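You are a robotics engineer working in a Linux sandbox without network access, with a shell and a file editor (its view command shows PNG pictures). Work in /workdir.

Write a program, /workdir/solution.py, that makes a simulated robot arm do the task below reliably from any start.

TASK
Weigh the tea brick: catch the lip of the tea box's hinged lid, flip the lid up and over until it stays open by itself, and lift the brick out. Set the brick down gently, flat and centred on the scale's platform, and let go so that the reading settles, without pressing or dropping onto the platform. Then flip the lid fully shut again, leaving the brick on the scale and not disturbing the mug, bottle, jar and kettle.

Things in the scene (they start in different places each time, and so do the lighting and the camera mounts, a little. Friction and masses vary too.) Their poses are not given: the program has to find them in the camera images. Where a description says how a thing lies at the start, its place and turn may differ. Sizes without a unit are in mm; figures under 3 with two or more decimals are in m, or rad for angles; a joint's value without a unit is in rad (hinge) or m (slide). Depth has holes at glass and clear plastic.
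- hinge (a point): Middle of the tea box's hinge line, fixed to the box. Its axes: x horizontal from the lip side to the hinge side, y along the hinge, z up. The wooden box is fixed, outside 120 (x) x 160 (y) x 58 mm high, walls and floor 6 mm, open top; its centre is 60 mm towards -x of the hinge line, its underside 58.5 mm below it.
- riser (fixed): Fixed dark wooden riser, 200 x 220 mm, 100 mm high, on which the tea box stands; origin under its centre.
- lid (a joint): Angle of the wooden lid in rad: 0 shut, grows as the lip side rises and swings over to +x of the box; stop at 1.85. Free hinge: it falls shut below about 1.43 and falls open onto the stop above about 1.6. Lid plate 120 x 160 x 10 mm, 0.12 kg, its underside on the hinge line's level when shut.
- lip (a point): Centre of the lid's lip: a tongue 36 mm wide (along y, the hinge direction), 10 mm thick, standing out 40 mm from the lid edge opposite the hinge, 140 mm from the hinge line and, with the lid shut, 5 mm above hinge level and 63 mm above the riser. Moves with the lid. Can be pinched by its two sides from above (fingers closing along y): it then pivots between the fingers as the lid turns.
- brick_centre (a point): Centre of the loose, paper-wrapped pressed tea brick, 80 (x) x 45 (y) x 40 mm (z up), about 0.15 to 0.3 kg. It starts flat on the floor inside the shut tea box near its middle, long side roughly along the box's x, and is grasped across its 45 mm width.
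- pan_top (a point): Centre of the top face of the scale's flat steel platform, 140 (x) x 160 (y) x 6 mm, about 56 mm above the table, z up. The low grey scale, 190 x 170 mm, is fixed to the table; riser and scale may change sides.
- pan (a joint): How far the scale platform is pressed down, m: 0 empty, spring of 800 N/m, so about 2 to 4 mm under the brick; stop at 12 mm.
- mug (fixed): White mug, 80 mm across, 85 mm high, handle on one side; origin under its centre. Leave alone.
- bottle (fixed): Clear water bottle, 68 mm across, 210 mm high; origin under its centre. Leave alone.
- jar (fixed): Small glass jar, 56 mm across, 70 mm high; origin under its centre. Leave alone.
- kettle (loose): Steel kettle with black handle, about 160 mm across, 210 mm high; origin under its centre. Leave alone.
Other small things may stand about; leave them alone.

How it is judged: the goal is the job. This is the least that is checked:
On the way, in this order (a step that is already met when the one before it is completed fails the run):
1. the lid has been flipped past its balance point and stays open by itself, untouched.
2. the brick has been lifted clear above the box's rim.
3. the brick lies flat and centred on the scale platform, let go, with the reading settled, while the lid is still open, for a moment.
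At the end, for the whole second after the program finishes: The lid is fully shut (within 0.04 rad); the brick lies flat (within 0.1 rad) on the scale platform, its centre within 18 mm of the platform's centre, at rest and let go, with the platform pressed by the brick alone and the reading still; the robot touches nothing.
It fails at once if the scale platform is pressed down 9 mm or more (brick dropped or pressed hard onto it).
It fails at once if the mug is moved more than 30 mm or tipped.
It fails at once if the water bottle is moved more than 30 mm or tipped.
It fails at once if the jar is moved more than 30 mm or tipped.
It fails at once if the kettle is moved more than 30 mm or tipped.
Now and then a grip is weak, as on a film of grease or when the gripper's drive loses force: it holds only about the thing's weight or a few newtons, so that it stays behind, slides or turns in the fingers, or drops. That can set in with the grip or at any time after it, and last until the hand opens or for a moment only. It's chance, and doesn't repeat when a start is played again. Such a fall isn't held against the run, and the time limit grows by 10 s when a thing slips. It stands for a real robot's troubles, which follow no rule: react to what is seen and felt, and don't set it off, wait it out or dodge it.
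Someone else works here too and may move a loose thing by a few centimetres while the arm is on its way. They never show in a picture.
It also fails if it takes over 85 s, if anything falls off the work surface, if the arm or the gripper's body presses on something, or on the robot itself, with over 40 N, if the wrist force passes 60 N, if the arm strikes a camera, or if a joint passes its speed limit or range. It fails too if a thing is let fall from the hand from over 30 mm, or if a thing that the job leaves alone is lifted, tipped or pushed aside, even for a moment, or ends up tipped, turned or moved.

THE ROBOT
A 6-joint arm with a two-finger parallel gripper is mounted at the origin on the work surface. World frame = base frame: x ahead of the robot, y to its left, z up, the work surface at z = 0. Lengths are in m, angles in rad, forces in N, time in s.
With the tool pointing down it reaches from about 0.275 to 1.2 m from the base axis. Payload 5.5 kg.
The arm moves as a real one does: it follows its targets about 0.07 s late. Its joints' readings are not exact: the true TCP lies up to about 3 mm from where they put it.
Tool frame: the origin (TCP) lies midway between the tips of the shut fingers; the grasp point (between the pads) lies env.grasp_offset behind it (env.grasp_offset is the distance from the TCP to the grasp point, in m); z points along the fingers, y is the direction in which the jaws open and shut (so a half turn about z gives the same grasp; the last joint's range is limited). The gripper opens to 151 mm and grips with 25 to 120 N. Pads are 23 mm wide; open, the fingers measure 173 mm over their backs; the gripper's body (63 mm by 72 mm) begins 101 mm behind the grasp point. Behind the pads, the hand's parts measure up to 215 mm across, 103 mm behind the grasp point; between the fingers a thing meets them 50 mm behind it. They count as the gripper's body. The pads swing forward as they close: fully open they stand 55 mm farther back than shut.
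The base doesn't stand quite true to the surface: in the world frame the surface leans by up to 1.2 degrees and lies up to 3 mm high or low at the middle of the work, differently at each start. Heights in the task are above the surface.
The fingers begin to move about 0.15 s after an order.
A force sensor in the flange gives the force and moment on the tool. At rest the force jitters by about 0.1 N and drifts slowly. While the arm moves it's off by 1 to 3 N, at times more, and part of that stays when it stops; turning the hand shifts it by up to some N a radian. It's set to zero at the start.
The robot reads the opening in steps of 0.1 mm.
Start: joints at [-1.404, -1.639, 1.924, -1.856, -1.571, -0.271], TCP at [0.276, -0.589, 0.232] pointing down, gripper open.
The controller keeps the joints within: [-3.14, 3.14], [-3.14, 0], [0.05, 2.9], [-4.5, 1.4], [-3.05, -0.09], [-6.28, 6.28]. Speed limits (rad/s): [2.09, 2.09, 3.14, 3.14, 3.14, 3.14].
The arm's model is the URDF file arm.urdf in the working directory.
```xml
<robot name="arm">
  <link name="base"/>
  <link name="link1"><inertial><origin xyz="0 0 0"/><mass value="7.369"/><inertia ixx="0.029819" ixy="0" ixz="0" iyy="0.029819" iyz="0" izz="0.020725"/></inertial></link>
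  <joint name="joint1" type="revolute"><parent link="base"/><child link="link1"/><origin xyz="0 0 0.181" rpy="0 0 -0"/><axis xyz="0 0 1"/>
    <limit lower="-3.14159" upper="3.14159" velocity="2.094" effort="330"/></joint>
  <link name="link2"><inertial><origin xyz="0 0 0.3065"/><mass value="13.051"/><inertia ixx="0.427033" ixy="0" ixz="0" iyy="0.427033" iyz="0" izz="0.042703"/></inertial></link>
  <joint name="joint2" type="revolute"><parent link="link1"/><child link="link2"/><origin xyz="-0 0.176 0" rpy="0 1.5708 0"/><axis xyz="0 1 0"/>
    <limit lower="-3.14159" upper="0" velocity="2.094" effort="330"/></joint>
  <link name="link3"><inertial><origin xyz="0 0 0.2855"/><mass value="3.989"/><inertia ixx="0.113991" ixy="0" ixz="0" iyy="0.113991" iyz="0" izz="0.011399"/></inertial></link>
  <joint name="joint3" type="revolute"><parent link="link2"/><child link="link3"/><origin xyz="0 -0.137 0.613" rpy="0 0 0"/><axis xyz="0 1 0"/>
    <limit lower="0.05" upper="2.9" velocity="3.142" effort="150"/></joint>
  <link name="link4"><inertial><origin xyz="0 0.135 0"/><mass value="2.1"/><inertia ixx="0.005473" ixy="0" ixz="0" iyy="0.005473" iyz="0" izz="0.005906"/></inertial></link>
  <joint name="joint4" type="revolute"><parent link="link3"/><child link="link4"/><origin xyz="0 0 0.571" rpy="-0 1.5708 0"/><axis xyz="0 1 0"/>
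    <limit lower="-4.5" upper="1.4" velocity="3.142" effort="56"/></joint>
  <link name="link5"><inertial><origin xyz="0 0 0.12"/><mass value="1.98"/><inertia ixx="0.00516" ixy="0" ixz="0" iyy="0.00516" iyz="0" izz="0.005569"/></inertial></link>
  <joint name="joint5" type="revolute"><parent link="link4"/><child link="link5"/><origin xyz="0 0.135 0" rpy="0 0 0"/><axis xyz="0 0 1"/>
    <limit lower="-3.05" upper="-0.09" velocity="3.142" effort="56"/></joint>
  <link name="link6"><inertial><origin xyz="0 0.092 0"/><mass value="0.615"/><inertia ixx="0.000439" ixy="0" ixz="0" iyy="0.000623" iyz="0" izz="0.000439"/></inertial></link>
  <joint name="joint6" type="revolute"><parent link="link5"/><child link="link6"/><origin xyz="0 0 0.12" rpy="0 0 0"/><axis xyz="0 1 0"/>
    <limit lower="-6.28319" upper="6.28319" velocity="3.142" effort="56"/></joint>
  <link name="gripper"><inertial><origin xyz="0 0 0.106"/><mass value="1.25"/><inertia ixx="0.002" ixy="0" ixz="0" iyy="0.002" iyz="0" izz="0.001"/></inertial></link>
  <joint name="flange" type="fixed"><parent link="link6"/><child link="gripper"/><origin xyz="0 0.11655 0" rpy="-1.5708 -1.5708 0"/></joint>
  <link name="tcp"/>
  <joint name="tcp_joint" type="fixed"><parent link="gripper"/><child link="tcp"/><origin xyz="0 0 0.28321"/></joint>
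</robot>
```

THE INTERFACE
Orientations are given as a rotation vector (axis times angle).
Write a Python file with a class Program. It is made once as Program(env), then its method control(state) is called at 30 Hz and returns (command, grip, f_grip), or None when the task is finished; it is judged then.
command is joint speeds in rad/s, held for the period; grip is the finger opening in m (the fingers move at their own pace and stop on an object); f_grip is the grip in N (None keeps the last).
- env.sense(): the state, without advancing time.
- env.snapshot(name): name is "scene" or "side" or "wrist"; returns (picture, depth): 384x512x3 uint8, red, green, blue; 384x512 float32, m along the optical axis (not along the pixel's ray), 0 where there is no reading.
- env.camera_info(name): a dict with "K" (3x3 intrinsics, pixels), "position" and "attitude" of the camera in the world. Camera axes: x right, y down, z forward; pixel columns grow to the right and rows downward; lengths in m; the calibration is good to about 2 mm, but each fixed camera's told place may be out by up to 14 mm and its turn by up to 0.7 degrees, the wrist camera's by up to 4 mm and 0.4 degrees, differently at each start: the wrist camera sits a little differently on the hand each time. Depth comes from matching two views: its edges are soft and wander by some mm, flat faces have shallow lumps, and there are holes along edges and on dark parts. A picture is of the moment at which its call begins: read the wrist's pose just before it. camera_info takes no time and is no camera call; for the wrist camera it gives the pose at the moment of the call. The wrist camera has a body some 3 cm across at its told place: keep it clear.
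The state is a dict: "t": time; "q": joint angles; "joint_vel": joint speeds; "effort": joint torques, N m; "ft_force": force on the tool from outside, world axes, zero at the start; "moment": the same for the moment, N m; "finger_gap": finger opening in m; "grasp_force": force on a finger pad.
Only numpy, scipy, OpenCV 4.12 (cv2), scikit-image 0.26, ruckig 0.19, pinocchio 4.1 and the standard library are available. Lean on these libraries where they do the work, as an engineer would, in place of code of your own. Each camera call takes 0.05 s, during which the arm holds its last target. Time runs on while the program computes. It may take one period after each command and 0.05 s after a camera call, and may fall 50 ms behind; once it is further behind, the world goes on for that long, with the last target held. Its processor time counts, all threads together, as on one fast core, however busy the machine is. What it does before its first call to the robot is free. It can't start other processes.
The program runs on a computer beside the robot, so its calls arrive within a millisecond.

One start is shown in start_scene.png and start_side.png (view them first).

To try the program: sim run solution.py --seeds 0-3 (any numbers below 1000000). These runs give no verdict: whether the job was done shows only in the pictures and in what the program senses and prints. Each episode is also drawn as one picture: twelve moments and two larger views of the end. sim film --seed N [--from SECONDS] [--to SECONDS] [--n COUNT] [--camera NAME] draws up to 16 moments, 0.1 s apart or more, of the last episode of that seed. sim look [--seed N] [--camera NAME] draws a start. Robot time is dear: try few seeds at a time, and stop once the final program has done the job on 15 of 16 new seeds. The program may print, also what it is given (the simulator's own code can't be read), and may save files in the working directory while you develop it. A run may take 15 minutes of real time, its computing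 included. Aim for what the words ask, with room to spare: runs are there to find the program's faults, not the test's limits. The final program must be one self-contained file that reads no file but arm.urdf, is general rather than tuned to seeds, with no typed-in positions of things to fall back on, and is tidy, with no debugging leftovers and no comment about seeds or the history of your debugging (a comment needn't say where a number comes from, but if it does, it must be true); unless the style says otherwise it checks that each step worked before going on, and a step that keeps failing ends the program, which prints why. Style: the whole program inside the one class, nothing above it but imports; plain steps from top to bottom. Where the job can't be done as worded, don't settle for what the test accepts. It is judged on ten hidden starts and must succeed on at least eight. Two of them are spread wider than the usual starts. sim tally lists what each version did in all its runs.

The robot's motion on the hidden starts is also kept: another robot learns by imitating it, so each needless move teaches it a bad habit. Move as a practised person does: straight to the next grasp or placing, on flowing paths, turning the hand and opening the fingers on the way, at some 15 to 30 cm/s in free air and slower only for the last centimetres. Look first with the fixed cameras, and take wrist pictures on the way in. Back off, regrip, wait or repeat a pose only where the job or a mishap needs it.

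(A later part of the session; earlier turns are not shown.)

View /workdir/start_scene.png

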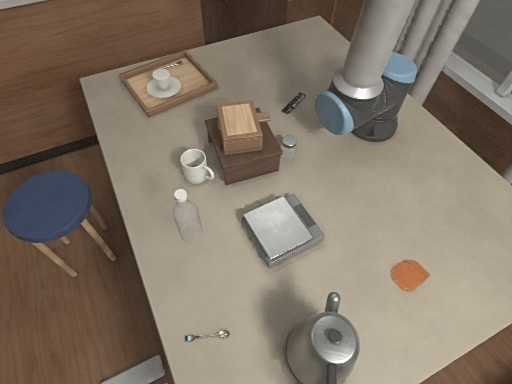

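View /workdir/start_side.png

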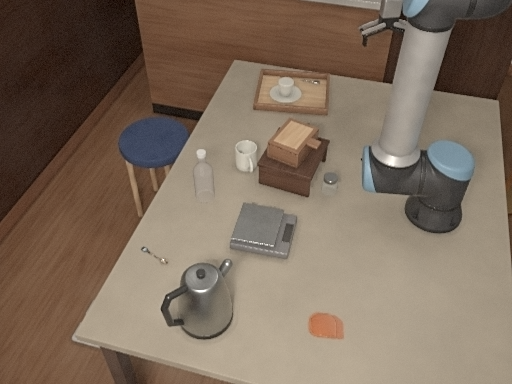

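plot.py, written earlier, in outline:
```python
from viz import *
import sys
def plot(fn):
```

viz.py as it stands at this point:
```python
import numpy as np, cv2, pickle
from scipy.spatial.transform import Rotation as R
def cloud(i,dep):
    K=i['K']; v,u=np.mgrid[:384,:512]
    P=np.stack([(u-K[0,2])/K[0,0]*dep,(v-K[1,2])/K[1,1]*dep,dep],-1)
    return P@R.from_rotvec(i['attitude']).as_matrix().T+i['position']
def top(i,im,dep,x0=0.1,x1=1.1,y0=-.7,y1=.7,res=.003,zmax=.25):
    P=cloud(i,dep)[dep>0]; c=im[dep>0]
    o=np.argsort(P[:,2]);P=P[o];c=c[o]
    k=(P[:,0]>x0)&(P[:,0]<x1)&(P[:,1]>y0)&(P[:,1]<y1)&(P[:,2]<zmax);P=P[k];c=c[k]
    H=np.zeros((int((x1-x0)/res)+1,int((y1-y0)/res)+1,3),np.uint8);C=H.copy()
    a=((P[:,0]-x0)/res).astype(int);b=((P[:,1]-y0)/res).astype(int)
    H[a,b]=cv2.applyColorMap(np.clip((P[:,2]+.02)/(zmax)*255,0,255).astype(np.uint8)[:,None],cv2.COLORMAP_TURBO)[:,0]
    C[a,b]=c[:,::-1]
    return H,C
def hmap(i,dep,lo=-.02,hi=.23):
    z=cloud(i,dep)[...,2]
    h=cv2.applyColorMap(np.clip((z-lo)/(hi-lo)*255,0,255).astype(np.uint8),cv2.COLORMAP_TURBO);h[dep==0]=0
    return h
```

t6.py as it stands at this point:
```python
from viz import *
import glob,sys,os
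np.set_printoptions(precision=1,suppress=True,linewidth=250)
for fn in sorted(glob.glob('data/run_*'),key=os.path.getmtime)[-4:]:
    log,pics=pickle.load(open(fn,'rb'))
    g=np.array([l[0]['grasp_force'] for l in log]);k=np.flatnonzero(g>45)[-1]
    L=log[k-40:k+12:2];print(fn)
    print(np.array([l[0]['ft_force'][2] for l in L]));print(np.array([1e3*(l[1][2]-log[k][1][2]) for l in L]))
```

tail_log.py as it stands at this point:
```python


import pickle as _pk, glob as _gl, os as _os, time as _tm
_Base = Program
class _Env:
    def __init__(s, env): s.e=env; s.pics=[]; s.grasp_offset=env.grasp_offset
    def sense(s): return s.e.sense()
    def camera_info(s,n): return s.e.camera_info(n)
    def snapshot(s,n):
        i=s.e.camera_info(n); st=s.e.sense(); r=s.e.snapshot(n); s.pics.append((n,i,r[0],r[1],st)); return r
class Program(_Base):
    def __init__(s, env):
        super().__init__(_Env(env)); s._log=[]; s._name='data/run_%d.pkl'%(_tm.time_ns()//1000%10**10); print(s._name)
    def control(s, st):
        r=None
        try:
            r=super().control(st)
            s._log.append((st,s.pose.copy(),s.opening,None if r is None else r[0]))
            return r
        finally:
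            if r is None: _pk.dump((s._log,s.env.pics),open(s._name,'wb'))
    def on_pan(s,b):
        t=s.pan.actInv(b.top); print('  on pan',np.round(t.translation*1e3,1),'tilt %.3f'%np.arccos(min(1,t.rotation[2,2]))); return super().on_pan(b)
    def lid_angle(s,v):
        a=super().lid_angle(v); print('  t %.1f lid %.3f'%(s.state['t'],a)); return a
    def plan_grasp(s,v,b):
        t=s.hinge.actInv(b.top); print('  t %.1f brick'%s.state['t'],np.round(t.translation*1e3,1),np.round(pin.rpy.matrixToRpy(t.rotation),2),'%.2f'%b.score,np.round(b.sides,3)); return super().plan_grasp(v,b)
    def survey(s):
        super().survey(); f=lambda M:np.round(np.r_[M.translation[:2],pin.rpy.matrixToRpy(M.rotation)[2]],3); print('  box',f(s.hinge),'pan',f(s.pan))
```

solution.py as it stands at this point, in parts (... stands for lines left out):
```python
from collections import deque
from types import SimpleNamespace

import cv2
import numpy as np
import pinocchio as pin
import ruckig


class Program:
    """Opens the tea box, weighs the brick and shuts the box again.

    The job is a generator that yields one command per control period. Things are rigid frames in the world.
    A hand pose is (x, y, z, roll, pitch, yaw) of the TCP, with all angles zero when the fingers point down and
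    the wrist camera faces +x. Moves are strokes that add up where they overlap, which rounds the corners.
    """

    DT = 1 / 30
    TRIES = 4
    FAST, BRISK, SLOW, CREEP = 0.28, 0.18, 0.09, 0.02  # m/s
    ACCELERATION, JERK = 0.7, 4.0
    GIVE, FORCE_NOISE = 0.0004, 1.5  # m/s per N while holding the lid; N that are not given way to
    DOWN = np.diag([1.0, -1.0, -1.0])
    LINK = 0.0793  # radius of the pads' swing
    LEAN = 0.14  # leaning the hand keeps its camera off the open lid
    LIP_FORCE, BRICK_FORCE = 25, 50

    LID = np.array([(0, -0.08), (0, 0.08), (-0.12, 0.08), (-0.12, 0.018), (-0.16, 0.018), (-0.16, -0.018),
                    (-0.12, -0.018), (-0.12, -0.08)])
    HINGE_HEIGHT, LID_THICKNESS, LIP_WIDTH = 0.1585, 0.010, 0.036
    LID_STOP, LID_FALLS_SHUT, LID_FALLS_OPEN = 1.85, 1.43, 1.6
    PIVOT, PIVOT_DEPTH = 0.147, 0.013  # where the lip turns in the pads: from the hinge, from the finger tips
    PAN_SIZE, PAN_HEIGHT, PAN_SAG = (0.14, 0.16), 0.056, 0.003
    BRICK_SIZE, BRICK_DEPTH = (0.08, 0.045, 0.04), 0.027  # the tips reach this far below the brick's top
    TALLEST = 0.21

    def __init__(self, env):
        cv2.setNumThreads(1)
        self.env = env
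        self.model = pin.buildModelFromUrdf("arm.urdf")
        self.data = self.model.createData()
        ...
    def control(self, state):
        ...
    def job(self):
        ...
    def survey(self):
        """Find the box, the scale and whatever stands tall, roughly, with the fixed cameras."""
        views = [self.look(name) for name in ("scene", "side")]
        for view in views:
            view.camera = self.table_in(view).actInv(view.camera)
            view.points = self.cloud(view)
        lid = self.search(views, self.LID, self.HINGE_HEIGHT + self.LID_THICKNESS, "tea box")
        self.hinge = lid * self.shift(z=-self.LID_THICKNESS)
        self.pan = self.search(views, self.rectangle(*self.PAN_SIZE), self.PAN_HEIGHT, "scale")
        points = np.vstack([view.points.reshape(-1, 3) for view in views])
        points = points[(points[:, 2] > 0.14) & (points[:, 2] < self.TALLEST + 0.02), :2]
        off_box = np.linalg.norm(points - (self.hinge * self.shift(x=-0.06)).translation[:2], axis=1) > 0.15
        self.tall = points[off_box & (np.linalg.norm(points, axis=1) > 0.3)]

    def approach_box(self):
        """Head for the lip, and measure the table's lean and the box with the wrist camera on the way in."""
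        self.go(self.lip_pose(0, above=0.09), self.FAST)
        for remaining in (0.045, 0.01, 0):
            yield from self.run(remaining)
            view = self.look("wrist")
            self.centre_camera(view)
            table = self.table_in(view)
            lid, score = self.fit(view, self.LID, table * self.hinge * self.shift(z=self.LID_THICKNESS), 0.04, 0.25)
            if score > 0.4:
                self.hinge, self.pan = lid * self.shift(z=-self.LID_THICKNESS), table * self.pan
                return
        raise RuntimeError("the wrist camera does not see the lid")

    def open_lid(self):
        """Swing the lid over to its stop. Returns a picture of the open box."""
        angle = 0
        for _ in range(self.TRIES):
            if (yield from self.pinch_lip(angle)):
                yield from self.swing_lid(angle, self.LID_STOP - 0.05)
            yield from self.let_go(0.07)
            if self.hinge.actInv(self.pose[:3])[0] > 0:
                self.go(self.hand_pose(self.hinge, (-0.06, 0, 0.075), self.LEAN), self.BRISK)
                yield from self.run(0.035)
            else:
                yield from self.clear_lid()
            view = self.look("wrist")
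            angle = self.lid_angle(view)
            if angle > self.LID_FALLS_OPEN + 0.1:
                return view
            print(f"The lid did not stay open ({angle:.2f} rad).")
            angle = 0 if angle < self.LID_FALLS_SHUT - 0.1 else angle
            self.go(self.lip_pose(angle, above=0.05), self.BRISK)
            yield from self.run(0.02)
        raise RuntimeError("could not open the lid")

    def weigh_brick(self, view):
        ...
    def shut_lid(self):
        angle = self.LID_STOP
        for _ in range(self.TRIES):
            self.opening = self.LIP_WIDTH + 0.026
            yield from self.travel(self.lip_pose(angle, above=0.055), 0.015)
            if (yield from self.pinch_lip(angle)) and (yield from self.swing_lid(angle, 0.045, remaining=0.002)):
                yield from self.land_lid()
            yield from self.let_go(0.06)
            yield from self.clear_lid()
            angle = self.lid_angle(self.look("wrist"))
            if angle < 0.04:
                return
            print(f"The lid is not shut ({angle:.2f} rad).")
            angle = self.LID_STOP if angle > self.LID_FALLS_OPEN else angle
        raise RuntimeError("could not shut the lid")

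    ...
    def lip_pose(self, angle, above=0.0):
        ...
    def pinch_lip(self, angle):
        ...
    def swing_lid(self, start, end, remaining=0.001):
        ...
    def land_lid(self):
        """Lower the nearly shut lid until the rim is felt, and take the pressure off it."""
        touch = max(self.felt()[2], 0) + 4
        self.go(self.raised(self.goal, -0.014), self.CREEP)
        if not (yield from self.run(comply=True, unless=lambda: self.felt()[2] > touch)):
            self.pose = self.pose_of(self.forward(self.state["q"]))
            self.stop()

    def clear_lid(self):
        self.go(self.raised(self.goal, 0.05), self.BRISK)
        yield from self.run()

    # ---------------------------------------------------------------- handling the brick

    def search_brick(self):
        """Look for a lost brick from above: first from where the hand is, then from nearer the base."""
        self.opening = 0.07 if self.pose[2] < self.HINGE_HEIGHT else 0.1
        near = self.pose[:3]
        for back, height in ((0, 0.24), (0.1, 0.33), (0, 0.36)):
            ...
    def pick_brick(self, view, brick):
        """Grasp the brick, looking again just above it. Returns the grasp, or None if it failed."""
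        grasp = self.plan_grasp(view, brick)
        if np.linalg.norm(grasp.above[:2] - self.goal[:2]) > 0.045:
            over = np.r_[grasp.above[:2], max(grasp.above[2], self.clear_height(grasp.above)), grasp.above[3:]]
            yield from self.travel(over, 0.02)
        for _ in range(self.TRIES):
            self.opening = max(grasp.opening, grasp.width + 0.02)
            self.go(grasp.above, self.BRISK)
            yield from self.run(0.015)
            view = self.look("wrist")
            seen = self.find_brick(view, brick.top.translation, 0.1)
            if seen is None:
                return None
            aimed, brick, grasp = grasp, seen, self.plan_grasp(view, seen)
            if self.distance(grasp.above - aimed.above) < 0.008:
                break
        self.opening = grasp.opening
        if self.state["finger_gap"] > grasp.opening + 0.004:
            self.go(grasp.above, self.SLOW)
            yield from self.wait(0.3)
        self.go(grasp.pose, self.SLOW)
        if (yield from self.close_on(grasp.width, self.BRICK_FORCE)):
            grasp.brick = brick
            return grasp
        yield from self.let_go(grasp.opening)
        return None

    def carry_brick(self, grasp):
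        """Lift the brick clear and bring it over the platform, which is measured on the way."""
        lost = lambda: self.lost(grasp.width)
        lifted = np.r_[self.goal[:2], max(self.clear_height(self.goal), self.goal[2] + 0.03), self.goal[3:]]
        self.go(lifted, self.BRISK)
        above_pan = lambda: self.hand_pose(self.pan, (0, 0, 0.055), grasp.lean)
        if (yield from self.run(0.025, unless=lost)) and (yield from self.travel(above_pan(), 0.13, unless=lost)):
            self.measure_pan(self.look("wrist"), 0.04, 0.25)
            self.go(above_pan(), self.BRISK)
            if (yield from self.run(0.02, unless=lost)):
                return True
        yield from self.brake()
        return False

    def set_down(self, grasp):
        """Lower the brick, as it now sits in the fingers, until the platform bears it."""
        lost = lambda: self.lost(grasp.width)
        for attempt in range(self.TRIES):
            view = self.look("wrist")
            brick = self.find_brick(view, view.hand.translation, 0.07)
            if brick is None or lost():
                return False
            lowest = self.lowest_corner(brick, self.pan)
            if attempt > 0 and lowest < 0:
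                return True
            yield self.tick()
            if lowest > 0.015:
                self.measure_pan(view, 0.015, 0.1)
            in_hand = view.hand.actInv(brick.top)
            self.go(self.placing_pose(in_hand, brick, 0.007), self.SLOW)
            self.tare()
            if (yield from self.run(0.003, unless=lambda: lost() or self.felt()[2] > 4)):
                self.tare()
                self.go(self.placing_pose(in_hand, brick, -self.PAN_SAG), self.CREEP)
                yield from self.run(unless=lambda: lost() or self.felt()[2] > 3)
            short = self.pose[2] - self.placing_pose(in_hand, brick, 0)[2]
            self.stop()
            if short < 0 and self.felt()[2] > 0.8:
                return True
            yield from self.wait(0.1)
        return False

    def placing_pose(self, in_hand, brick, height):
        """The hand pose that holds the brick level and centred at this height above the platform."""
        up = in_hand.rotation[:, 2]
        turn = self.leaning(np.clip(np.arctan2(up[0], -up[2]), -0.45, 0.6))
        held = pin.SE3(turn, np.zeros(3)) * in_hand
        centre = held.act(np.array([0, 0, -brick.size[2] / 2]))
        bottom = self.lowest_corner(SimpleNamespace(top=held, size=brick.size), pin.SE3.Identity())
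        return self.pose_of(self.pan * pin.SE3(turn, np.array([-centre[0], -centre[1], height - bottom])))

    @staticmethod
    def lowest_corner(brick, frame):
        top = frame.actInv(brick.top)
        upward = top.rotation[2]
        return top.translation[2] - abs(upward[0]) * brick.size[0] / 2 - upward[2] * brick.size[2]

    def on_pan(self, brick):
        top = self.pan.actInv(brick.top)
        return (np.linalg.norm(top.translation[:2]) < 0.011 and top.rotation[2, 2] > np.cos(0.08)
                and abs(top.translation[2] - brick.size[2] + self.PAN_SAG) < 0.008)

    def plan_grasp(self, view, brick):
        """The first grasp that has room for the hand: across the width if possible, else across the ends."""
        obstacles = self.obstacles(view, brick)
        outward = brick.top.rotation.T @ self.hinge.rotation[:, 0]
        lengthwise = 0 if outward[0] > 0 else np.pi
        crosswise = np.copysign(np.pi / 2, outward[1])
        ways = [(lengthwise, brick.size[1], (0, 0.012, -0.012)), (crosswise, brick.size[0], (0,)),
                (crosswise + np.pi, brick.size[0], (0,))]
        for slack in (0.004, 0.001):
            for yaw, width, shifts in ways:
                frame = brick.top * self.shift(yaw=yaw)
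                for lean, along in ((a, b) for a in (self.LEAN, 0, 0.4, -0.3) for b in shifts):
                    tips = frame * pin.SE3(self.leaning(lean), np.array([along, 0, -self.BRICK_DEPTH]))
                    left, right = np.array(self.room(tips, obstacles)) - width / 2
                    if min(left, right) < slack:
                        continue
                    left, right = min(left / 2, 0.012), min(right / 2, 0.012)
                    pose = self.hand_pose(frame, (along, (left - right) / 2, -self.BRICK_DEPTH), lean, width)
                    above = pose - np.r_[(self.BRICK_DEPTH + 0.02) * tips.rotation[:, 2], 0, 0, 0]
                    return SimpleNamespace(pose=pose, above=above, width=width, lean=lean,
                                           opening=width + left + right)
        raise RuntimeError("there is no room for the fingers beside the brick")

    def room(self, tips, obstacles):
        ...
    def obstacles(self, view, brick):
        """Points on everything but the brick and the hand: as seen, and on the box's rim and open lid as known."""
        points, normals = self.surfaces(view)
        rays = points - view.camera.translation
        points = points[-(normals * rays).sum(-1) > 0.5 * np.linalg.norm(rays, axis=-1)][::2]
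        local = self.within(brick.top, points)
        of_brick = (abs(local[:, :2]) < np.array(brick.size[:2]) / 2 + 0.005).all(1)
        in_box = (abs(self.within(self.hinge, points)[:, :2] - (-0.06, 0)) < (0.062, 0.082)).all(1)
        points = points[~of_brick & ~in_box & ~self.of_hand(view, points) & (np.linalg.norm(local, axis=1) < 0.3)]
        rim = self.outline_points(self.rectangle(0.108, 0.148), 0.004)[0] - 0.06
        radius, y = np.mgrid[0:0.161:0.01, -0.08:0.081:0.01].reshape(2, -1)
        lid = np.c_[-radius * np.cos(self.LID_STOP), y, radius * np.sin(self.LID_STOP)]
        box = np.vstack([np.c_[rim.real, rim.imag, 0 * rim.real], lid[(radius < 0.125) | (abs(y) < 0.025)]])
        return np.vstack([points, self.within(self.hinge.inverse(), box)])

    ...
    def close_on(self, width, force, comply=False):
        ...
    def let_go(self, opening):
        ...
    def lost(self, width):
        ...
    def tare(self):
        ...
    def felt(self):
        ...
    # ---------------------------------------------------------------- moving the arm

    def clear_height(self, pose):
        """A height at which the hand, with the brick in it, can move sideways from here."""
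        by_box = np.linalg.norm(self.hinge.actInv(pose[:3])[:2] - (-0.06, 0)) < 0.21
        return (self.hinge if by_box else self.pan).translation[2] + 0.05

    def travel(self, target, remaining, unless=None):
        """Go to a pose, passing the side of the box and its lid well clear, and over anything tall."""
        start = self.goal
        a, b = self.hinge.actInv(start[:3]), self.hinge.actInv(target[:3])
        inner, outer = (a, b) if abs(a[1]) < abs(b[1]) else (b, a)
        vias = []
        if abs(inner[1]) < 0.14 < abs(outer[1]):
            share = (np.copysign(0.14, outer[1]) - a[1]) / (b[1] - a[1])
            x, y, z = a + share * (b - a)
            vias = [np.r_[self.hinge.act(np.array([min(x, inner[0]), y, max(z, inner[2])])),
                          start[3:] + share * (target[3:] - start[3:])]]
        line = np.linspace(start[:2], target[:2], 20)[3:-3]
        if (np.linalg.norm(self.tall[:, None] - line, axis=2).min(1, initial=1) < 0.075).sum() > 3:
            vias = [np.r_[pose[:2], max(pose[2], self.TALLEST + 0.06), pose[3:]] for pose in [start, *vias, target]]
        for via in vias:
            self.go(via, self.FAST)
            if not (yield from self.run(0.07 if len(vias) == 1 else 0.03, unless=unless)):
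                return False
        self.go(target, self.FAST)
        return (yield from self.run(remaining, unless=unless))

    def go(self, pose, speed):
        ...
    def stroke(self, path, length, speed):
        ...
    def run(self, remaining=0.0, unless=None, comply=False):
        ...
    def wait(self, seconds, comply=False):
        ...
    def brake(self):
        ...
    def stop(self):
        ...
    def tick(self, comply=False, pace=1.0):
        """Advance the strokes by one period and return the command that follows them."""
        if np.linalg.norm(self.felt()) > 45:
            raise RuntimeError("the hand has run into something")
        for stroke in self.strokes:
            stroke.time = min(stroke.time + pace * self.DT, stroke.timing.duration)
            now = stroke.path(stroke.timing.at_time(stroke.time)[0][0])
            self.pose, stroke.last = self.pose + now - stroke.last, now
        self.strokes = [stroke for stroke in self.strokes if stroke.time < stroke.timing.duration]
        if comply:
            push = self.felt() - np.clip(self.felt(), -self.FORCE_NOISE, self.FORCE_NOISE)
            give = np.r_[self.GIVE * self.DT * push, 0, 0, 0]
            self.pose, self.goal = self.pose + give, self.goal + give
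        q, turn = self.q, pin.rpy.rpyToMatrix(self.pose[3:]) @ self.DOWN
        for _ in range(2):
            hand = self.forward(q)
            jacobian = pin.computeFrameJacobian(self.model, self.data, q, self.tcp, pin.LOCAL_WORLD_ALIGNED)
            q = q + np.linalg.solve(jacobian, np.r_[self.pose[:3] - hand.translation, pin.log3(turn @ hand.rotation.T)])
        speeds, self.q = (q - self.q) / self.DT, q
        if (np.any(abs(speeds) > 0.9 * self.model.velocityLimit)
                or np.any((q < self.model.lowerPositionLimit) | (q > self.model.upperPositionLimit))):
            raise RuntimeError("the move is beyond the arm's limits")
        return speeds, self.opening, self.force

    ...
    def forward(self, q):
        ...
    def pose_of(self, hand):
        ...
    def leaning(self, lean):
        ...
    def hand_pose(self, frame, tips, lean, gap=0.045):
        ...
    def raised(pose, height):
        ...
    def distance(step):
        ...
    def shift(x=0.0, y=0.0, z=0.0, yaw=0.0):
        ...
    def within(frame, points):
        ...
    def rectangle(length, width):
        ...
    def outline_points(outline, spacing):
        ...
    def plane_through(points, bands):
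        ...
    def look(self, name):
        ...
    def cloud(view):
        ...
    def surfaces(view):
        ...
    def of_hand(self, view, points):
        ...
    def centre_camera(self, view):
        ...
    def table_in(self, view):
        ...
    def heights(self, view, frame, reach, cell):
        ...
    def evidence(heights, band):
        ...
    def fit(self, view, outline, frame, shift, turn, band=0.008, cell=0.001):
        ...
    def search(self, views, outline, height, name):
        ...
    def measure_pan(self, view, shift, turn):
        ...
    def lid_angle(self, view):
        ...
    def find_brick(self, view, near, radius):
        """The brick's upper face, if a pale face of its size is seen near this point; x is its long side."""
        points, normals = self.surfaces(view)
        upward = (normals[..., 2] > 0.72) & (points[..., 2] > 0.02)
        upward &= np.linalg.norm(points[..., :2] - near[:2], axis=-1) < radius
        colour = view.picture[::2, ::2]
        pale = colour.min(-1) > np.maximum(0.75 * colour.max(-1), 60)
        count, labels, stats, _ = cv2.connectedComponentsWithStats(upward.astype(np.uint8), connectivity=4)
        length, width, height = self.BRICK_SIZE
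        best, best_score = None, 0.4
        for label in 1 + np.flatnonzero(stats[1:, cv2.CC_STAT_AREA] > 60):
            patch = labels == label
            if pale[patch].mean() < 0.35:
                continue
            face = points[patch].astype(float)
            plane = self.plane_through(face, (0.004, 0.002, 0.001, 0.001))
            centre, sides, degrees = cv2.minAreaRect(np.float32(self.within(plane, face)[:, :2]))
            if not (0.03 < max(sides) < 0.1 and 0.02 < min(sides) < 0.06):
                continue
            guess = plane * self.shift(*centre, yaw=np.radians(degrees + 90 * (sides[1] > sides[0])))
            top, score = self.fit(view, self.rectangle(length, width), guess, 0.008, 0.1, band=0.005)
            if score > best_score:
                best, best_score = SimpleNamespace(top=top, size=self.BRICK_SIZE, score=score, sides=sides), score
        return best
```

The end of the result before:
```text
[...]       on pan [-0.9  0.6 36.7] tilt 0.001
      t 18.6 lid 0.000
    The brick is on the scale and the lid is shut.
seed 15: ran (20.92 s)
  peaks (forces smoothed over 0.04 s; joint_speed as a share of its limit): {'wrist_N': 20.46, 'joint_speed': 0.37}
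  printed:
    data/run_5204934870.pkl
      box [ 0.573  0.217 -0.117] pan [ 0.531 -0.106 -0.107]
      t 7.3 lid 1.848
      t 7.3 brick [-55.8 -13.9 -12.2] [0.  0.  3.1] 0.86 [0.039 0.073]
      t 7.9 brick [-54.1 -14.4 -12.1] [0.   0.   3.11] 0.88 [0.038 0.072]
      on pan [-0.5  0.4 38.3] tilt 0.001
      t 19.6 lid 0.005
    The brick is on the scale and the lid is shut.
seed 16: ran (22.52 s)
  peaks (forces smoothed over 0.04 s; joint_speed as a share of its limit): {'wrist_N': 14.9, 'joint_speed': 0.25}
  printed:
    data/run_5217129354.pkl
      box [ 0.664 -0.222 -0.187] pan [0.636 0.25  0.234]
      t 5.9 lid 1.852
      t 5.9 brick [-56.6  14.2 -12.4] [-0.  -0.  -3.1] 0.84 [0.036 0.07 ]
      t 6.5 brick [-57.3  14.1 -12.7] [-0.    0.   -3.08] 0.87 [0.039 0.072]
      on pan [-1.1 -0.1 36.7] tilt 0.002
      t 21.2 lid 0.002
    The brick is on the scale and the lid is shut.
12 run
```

```bash
cd /workdir; python3 -c "
from plot import *
cv2.imwrite('m.png',np.vstack([plot('data/run_%s.pkl'%n)[0] for n in ('5178195886','5204418310','5217129354')]))"
```

View /workdir/m.png

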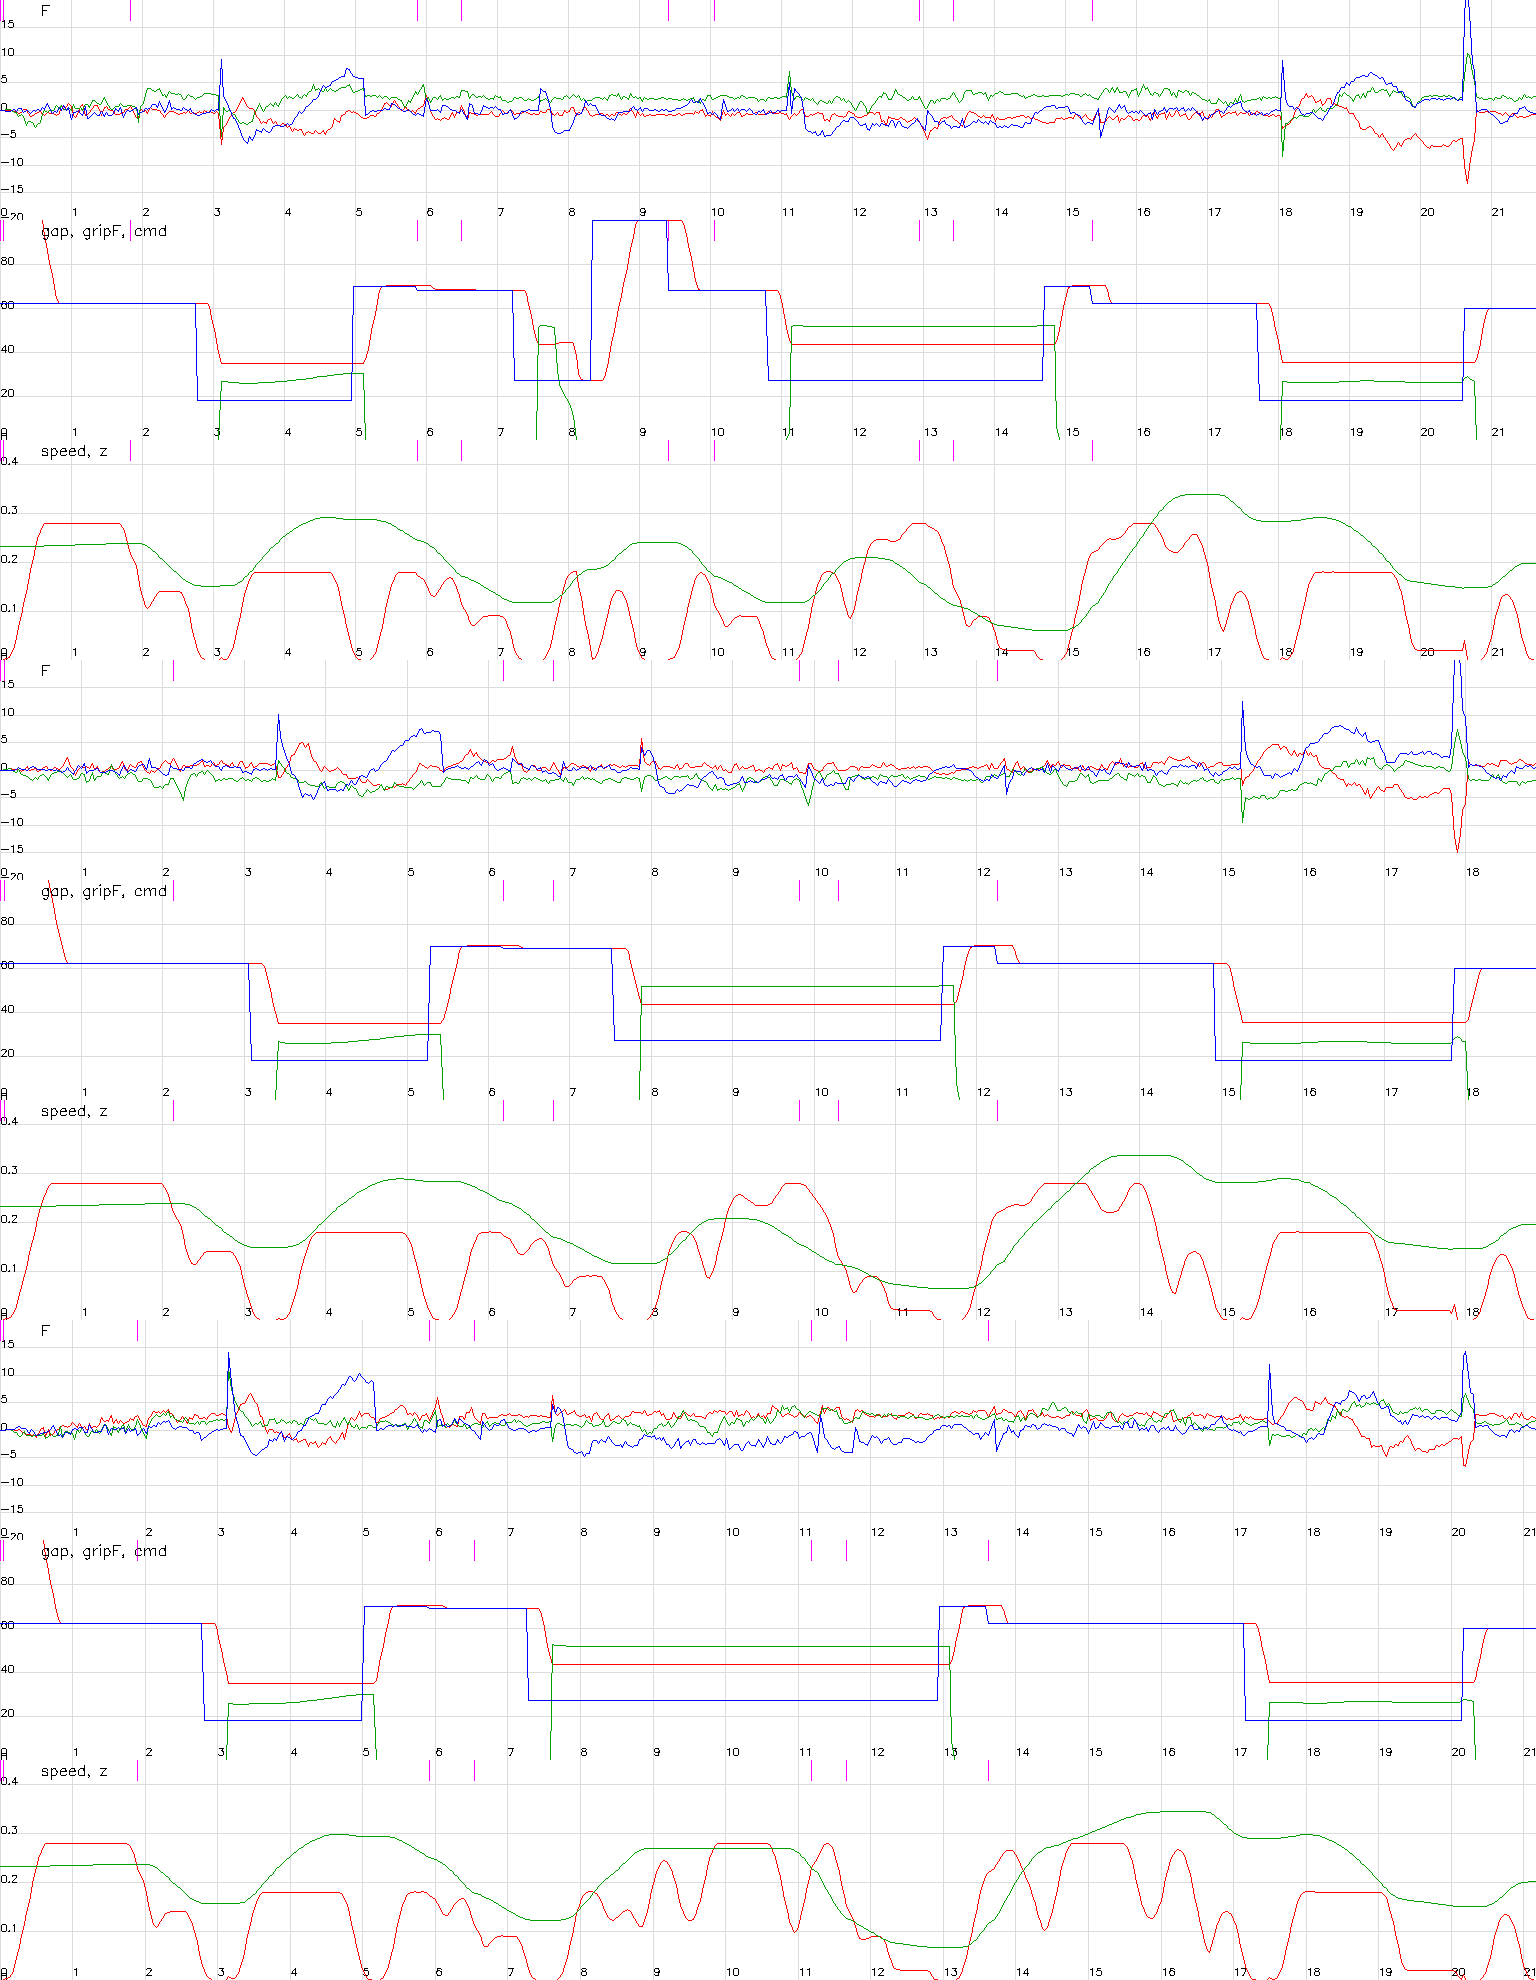

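```bash
cd /workdir; cat > t7.py <<'E'
from viz import *
from solution import Program
import glob,os
class Env:
    def camera_info(s,n): return s.d[n][1]
    def snapshot(s,n): return s.d[n][2:4]
    def sense(s): return s.d['wrist'][4]
T=[]
for fn in sorted(glob.glob('data/run_*'))[2:]:
    log,pics=pickle.load(open(fn,'rb'))
    e=Env();e.d=dict(scene=pics[0],side=pics[1],wrist=pics[2]);p=Program(e);p.survey()
    C=np.full((300,380,3),255,np.uint8);px=lambda a:np.int32(np.c_[190+a[:,1]*300,(a[:,0]-.1)*300+20])
    for u,v in px(p.tall):
        if 0<=u<380 and 0<=v<300:C[v,u]=(0,0,255)
    cv2.polylines(C,[px(np.array([l[1][:2] for l in log]))],False,(255,0,0))
    cv2.polylines(C,[px(p.within(p.hinge.inverse(),np.c_[p.LID,0*p.LID[:,0]]))],True,(0,0,0))
    cv2.polylines(C,[px(p.within(p.pan.inverse(),np.c_[p.rectangle(.14,.16),np.zeros(4)]))],True,(0,128,0))
    cv2.putText(C,fn[9:-4],(0,12),0,.4,0);cv2.rectangle(C,(0,0),(379,299),0);T.append(C)
T+=[T[0]*0]*(-len(T)%4)
cv2.imwrite('m.png',np.vstack([np.hstack(T[i:i+4]) for i in range(0,len(T),4)]))
E
python3 t7.py
```

View /workdir/m.png

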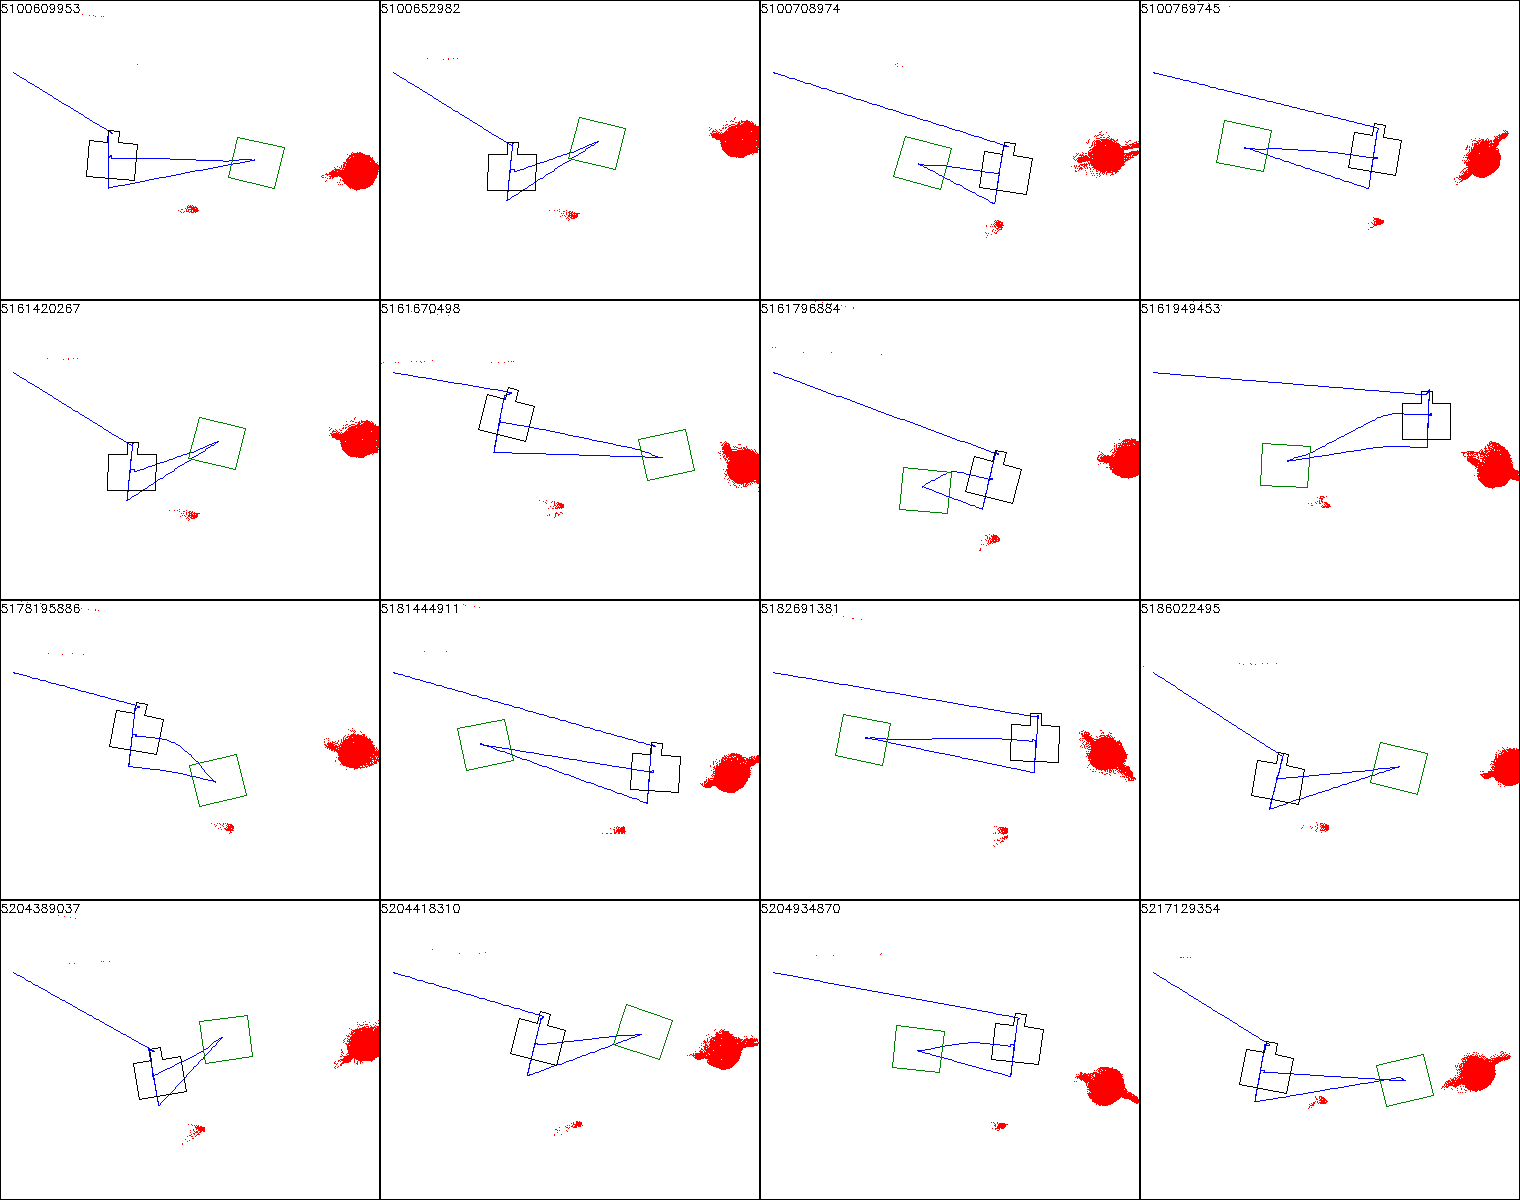

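```bash
cd /workdir; python3 - <<'E'
s=open('solution.py').read()
def rep(a,b):
    global s
    assert s.count(a)==1,a
    s=s.replace(a,b)
def between(a,b,new):
    global s
    i=s.index(a);j=s.index(b,i);s=s[:i]+new+s[j:]
rep('import ruckig\n','import ruckig\nfrom scipy.interpolate import make_interp_spline\nfrom scipy.ndimage import gaussian_filter1d\nfrom scipy.spatial import KDTree\n')
rep('self.tall = points[off_box & (np.linalg.norm(points, axis=1) > 0.3)]','self.tall = KDTree(points[off_box & (points[:, 0] > 0.3)])')
between('    def travel(','    def go(','''    def travel(self, target):
        """Start one flowing stroke to a pose, well clear of the box and its lid, and over anything tall."""
        start, shares = self.goal, np.linspace(0, 1, 61)
        knots, poses = [0, 1], [start, target]
        a, b = self.hinge.actInv(start[:3]), self.hinge.actInv(target[:3])
        inner, outer = (a, b) if abs(a[1]) < abs(b[1]) else (b, a)
        if abs(inner[1]) < 0.14 and abs(outer[1]) > 0.16:
            share = (np.copysign(0.15, outer[1]) - a[1]) / (b[1] - a[1])
            x, y, z = a + share * (b - a)
            beside_box = self.hinge.act(np.array([min(x, inner[0]), y, max(z, inner[2])]))
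            knots.insert(1, share)
            poses.insert(1, np.r_[beside_box, start[3:] + share * (target[3:] - start[3:])])
        route = make_interp_spline(knots, poses, k=1)(shares)
        blocked = shares[5:-5][self.tall.query_ball_point(route[5:-5, :2], 0.085, return_length=True) > 3]
        if len(blocked):
            over = self.TALLEST + 0.05
            arch = np.interp(shares, (0, blocked[0] - 0.01, blocked[-1], 1), (start[2], over, over, target[2]))
            route[:, 2] = np.maximum(route[:, 2], arch)
        path, length = self.path_through(route)
        route = path(np.linspace(0, 1, max(round(length / 0.004), 25)))
        route = np.pad(route, ((20, 20), (0, 0)), "reflect", reflect_type="odd")
        self.stroke(*self.path_through(gaussian_filter1d(route, 5, axis=0)[20:-20]), self.FAST)

    def path_through(self, poses):
        """A path over 0..1 that passes these poses at an even pace, and its length."""
        along = np.cumsum([0] + [self.distance(step) + 1e-7 for step in np.diff(poses, axis=0)])
        return make_interp_spline(along / along[-1], poses, k=1), along[-1]

''')
rep('''            yield from self.travel(self.lip_pose(angle, above=0.055), 0.015)
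''','''            self.travel(self.lip_pose(angle, above=0.055))
            yield from self.run(0.02)
''')
rep('''            yield from self.travel(over, 0.02)
''','''            self.travel(over)
            yield from self.run(0.02)
''')
between('    def carry_brick(','    def placing_pose(','''    def carry_brick(self, grasp):
        """Lift the brick clear and bring it over the platform, which is measured on the way."""
        def lost():
            return self.lost(grasp.width)

        def above_pan():
            return self.hand_pose(self.pan, (0, 0, 0.055), grasp.lean)

        self.go(self.raised(self.goal, max(self.clear_height(self.goal) - self.goal[2], 0.03)), self.BRISK)
        if (yield from self.run(0.028, unless=lost)):
            self.travel(above_pan())
            if (yield from self.run(0.14, unless=lost)):
                aimed = above_pan()
                self.measure_pan(self.look("wrist"), 0.04, 0.25)
                self.go(self.goal + above_pan() - aimed, self.BRISK)
                if (yield from self.run(0.02, unless=lost)):
                    return True
        yield from self.brake()
        return False

    def set_down(self, grasp):
        """Lower the brick, as it now sits in the fingers, until the platform bears it. False if it drops."""
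        def lost():
            return self.lost(grasp.width)

        in_hand, touching = grasp.in_hand, False
        for attempt in range(self.TRIES):
            view = self.look("wrist")
            brick = self.find_brick(view, view.hand.translation, 0.07)
            if lost():
                yield from self.brake()
                return False
            if attempt > 0 and (self.lowest_point(self.pan.actInv(brick)) < 0.001 if brick else touching):
                return True
            if brick:
                in_hand = view.hand.actInv(brick)
            if attempt == 0:
                yield self.tick()
                self.measure_pan(view, 0.015, 0.1)
            self.tare()
            if self.goal[2] > self.placing_pose(in_hand, 0.008)[2]:
                self.go(self.placing_pose(in_hand, 0.008), self.SLOW)
            if (yield from self.run(0.003, unless=lambda: lost() or self.felt()[2] > 4)):
                self.tare()
                self.go(self.placing_pose(in_hand, -self.PAN_SAG), self.CREEP)
                yield from self.run(unless=lambda: lost() or self.felt()[2] > 3)
            self.stop()
            touching = self.felt()[2] > 0.8
            if touching and not lost() and self.pose[2] < self.placing_pose(in_hand, 0)[2]:
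                return True
            yield from self.wait(0.1)
        raise RuntimeError("the platform does not take the brick's weight")

''')
between('    def placing_pose(','    def plan_grasp(','''    def placing_pose(self, in_hand, height):
        """The hand pose that holds the brick level and centred at this height above the platform."""
        up = in_hand.rotation[:, 2]
        turn = self.leaning(np.clip(np.arctan2(up[0], -up[2]), -0.45, 0.6))
        brick = pin.SE3(turn, np.zeros(3)) * in_hand
        x, y, _ = brick.act(np.array([0, 0, -self.BRICK_HEIGHT / 2]))
        return self.pose_of(self.pan * pin.SE3(turn, np.array([-x, -y, height - self.lowest_point(brick)])))

    def lowest_point(self, brick):
        along, _, up = abs(brick.rotation[2])
        return brick.translation[2] - along * self.BRICK_LENGTH / 2 - up * self.BRICK_HEIGHT

    def on_pan(self, brick):
        brick = self.pan.actInv(brick)
        return (np.linalg.norm(brick.translation[:2]) < 0.011 and brick.rotation[2, 2] > np.cos(0.08)
                and abs(brick.translation[2] - self.BRICK_HEIGHT + self.PAN_SAG) < 0.008)

''')
rep('''    BRICK_SIZE, BRICK_DEPTH = (0.08, 0.045, 0.04), 0.027  # the tips reach this far below the brick's top
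''','''    BRICK_LENGTH, BRICK_WIDTH, BRICK_HEIGHT = 0.08, 0.045, 0.04  # the brick's frame lies in its upper face
    BRICK_DEPTH = 0.027  # the finger tips reach this far below that face
''')
s=s.replace('brick.top','brick').replace('brick.size[1]','self.BRICK_WIDTH').replace('brick.size[0]','self.BRICK_LENGTH')
rep('np.array(brick.size[:2]) / 2 + 0.005','(self.BRICK_LENGTH / 2 + 0.005, self.BRICK_WIDTH / 2 + 0.005)')
rep('            grasp.brick = brick\n','            grasp.in_hand = self.forward(self.q).actInv(brick)\n')
rep('        length, width, height = self.BRICK_SIZE\n','        outline = self.rectangle(self.BRICK_LENGTH, self.BRICK_WIDTH)\n')
rep('self.fit(view, self.rectangle(length, width), guess','self.fit(view, outline, guess')
rep('SimpleNamespace(top=top, size=self.BRICK_SIZE, score=score, sides=sides), score','top, score')
rep('''            view = self.look("wrist")
            angle = self.lid_angle(view)
            if angle > self.LID_FALLS_OPEN + 0.1:''','''            view, angle = yield from self.look_at_lid()
            if angle > self.LID_FALLS_OPEN + 0.1:''')
rep('''            angle = 0 if angle < self.LID_FALLS_SHUT - 0.1 else angle
''','')
rep('''            angle = self.lid_angle(self.look("wrist"))
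''','''            _, angle = yield from self.look_at_lid()
''')
rep('''            angle = self.LID_STOP if angle > self.LID_FALLS_OPEN else angle
''','')
rep('LID_STOP, LID_FALLS_SHUT, LID_FALLS_OPEN = 1.85, 1.43, 1.6','LID_SHUT, LID_OPEN, LID_STOP = 0.035, 1.7, 1.85')
rep('angle > self.LID_FALLS_OPEN + 0.1','angle > self.LID_OPEN')
rep('if angle < 0.04:','if angle < self.LID_SHUT:')
rep('''    # ---------------------------------------------------------------- handling the brick''','''    def look_at_lid(self):
        """A wrist picture and the lid's angle in it. A lid that is caught midway gets time to fall."""
        view = self.look("wrist")
        if self.LID_SHUT < self.lid_angle(view) < self.LID_OPEN:
            yield from self.wait(0.8)
            view = self.look("wrist")
        return view, self.lid_angle(view)

    # ---------------------------------------------------------------- handling the brick''')
rep('self.swing_lid(angle, 0.045, remaining=0.002)','self.swing_lid(angle, 0.025, remaining=0.001)')
rep('self.go(self.raised(self.goal, -0.014), self.CREEP)','self.go(self.raised(self.goal, -0.011), 0.014)')
rep('self.felt()) > 45','self.felt()) > 50')
open('solution.py','w').write(s)
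t=open('tail_log.py').read().replace('b.top','b').replace(",'%.2f'%b.score,np.round(b.sides,3)","")
t+='''    FAULT=None
    def tick(s,*a,**k):
        c=super().tick(*a,**k); t=s.state['t']
        if s.FAULT:
            for i,f in enumerate(s.FAULT):
                st=s.__dict__.setdefault('_f%d'%i,[None])
                if st[0] is None and f(s): st[0]=t; print('  FAULT',i,'at %.1f'%t)
                if st[0] is not None and t<st[0]+0.13: c=(c[0],s.state['finger_gap']+.006,c[2])
        return c
    def rel(s): return s.hinge.actInv(s.pose[:3])
    def hold(s): return 'brick' if s.state['grasp_force']>40 else 'lid' if s.state['grasp_force']>15 else None
'''
open('tail_log.py','w').write(t)
E
python3 -c "import pinocchio as p;print(bool(p.SE3.Identity()))"
mk(){ cat solution.py tail_log.py > $1; echo "    FAULT=[$2]" >> $1; }
mk devA.py "lambda s: s.hold()=='lid' and s.rel()[2]>.06 and not hasattr(s,'_b'), lambda s: s.hold()=='brick' and abs(s.rel()[1])>.13"
sim run devA.py --seeds 16-17 | grep -v drawn
```

```text
True
seed 16: ran (17.9 s)
  peaks (forces smoothed over 0.04 s; joint_speed as a share of its limit): {'wrist_N': 34.72, 'joint_speed': 0.25}
  printed:
    data/run_5373575574.pkl
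      box [ 0.664 -0.222 -0.187] pan [0.636 0.25  0.234]
      FAULT 0 at 3.8
      t 5.4 lid 0.010
      t 5.4 lid 0.010
    The lid did not stay open (0.01 rad).
      t 10.1 lid 1.851
      t 10.1 lid 1.851
      t 10.1 brick [-56.9  14.  -12.3] [-0.   -0.   -3.11]
      t 10.8 brick [-57.6  14.2 -12.8] [-0.   -0.   -3.09]
      FAULT 1 at 13.2
    The brick is not in the hand as it should be.
      t 14.4 brick [-110.8  183.6 -118.2] [-0.01 -0.    0.33]
      t 16.1 brick [-109.7  184.1 -118.6] [ 0.  -0.   0.3]
    Stopped at 16.6 s: the hand has run into something
seed 17: ran (52.73 s)
  peaks (forces smoothed over 0.04 s; joint_speed as a share of its limit): {'wrist_N': 16.67, 'joint_speed': 0.61}
  printed:
    data/run_5373575578.pkl
      box [ 0.646  0.155 -0.214] pan [ 0.563 -0.288  0.037]
      FAULT 0 at 5.1
      t 6.7 lid 0.007
      t 6.7 lid 0.007
    The lid did not stay open (0.01 rad).
      t 11.4 lid 1.851
      t 11.4 lid 1.851
      t 11.4 brick [-54.3  11.1 -12.2] [ 0.   -0.   -3.13]
      t 12.0 brick [-53.6  11.1 -12.4] [ 0.    0.   -3.12]
      FAULT 1 at 14.5
    The brick is not in the hand as it should be.
      t 16.3 brick [ -37.5 -134.7 -114.6] [-0.    0.   -3.05]
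      t 18.8 brick [ -40.4 -137.  -114.3] [-0.01 -0.   -3.05]
      on pan [ 0.2  0.6 68.5] tilt 0.003
    The brick does not lie flat and centred on the platform.
      t 24.4 brick [   8.2 -440.3  -35.6] [ 0.   -0.    1.83]
      t 26.4 brick [   4.7 -430.    19.9] [-0.12 -0.    0.37]
      t 28.5 brick [  -8.2 -427.7   69.2] [-0.14  0.11  1.82]
      t 30.7 brick [ -19.3 -413.8  117.1] [-0.24 -0.12  0.38]
      t 32.9 brick [ -39.4 -407.8  163.6] [-0.26  0.22  1.81]
    The brick is not in the hand as it should be.
      t 38.6 brick [ -39.6 -413.4  -61.1] [-0.    0.    0.52]
      t 40.9 brick [ -36.7 -410.4  -61.6] [ 0.   -0.    0.45]
      t 40.9 brick [ -36.2 -410.   -61.5] [ 0.   -0.    0.47]
      on pan [-0.4  0.5 42.8] tilt 0.001
      t 51.4 lid 0.002
      t 51.4 lid 0.002
    The brick is on the scale and the lid is shut.
2 run
```

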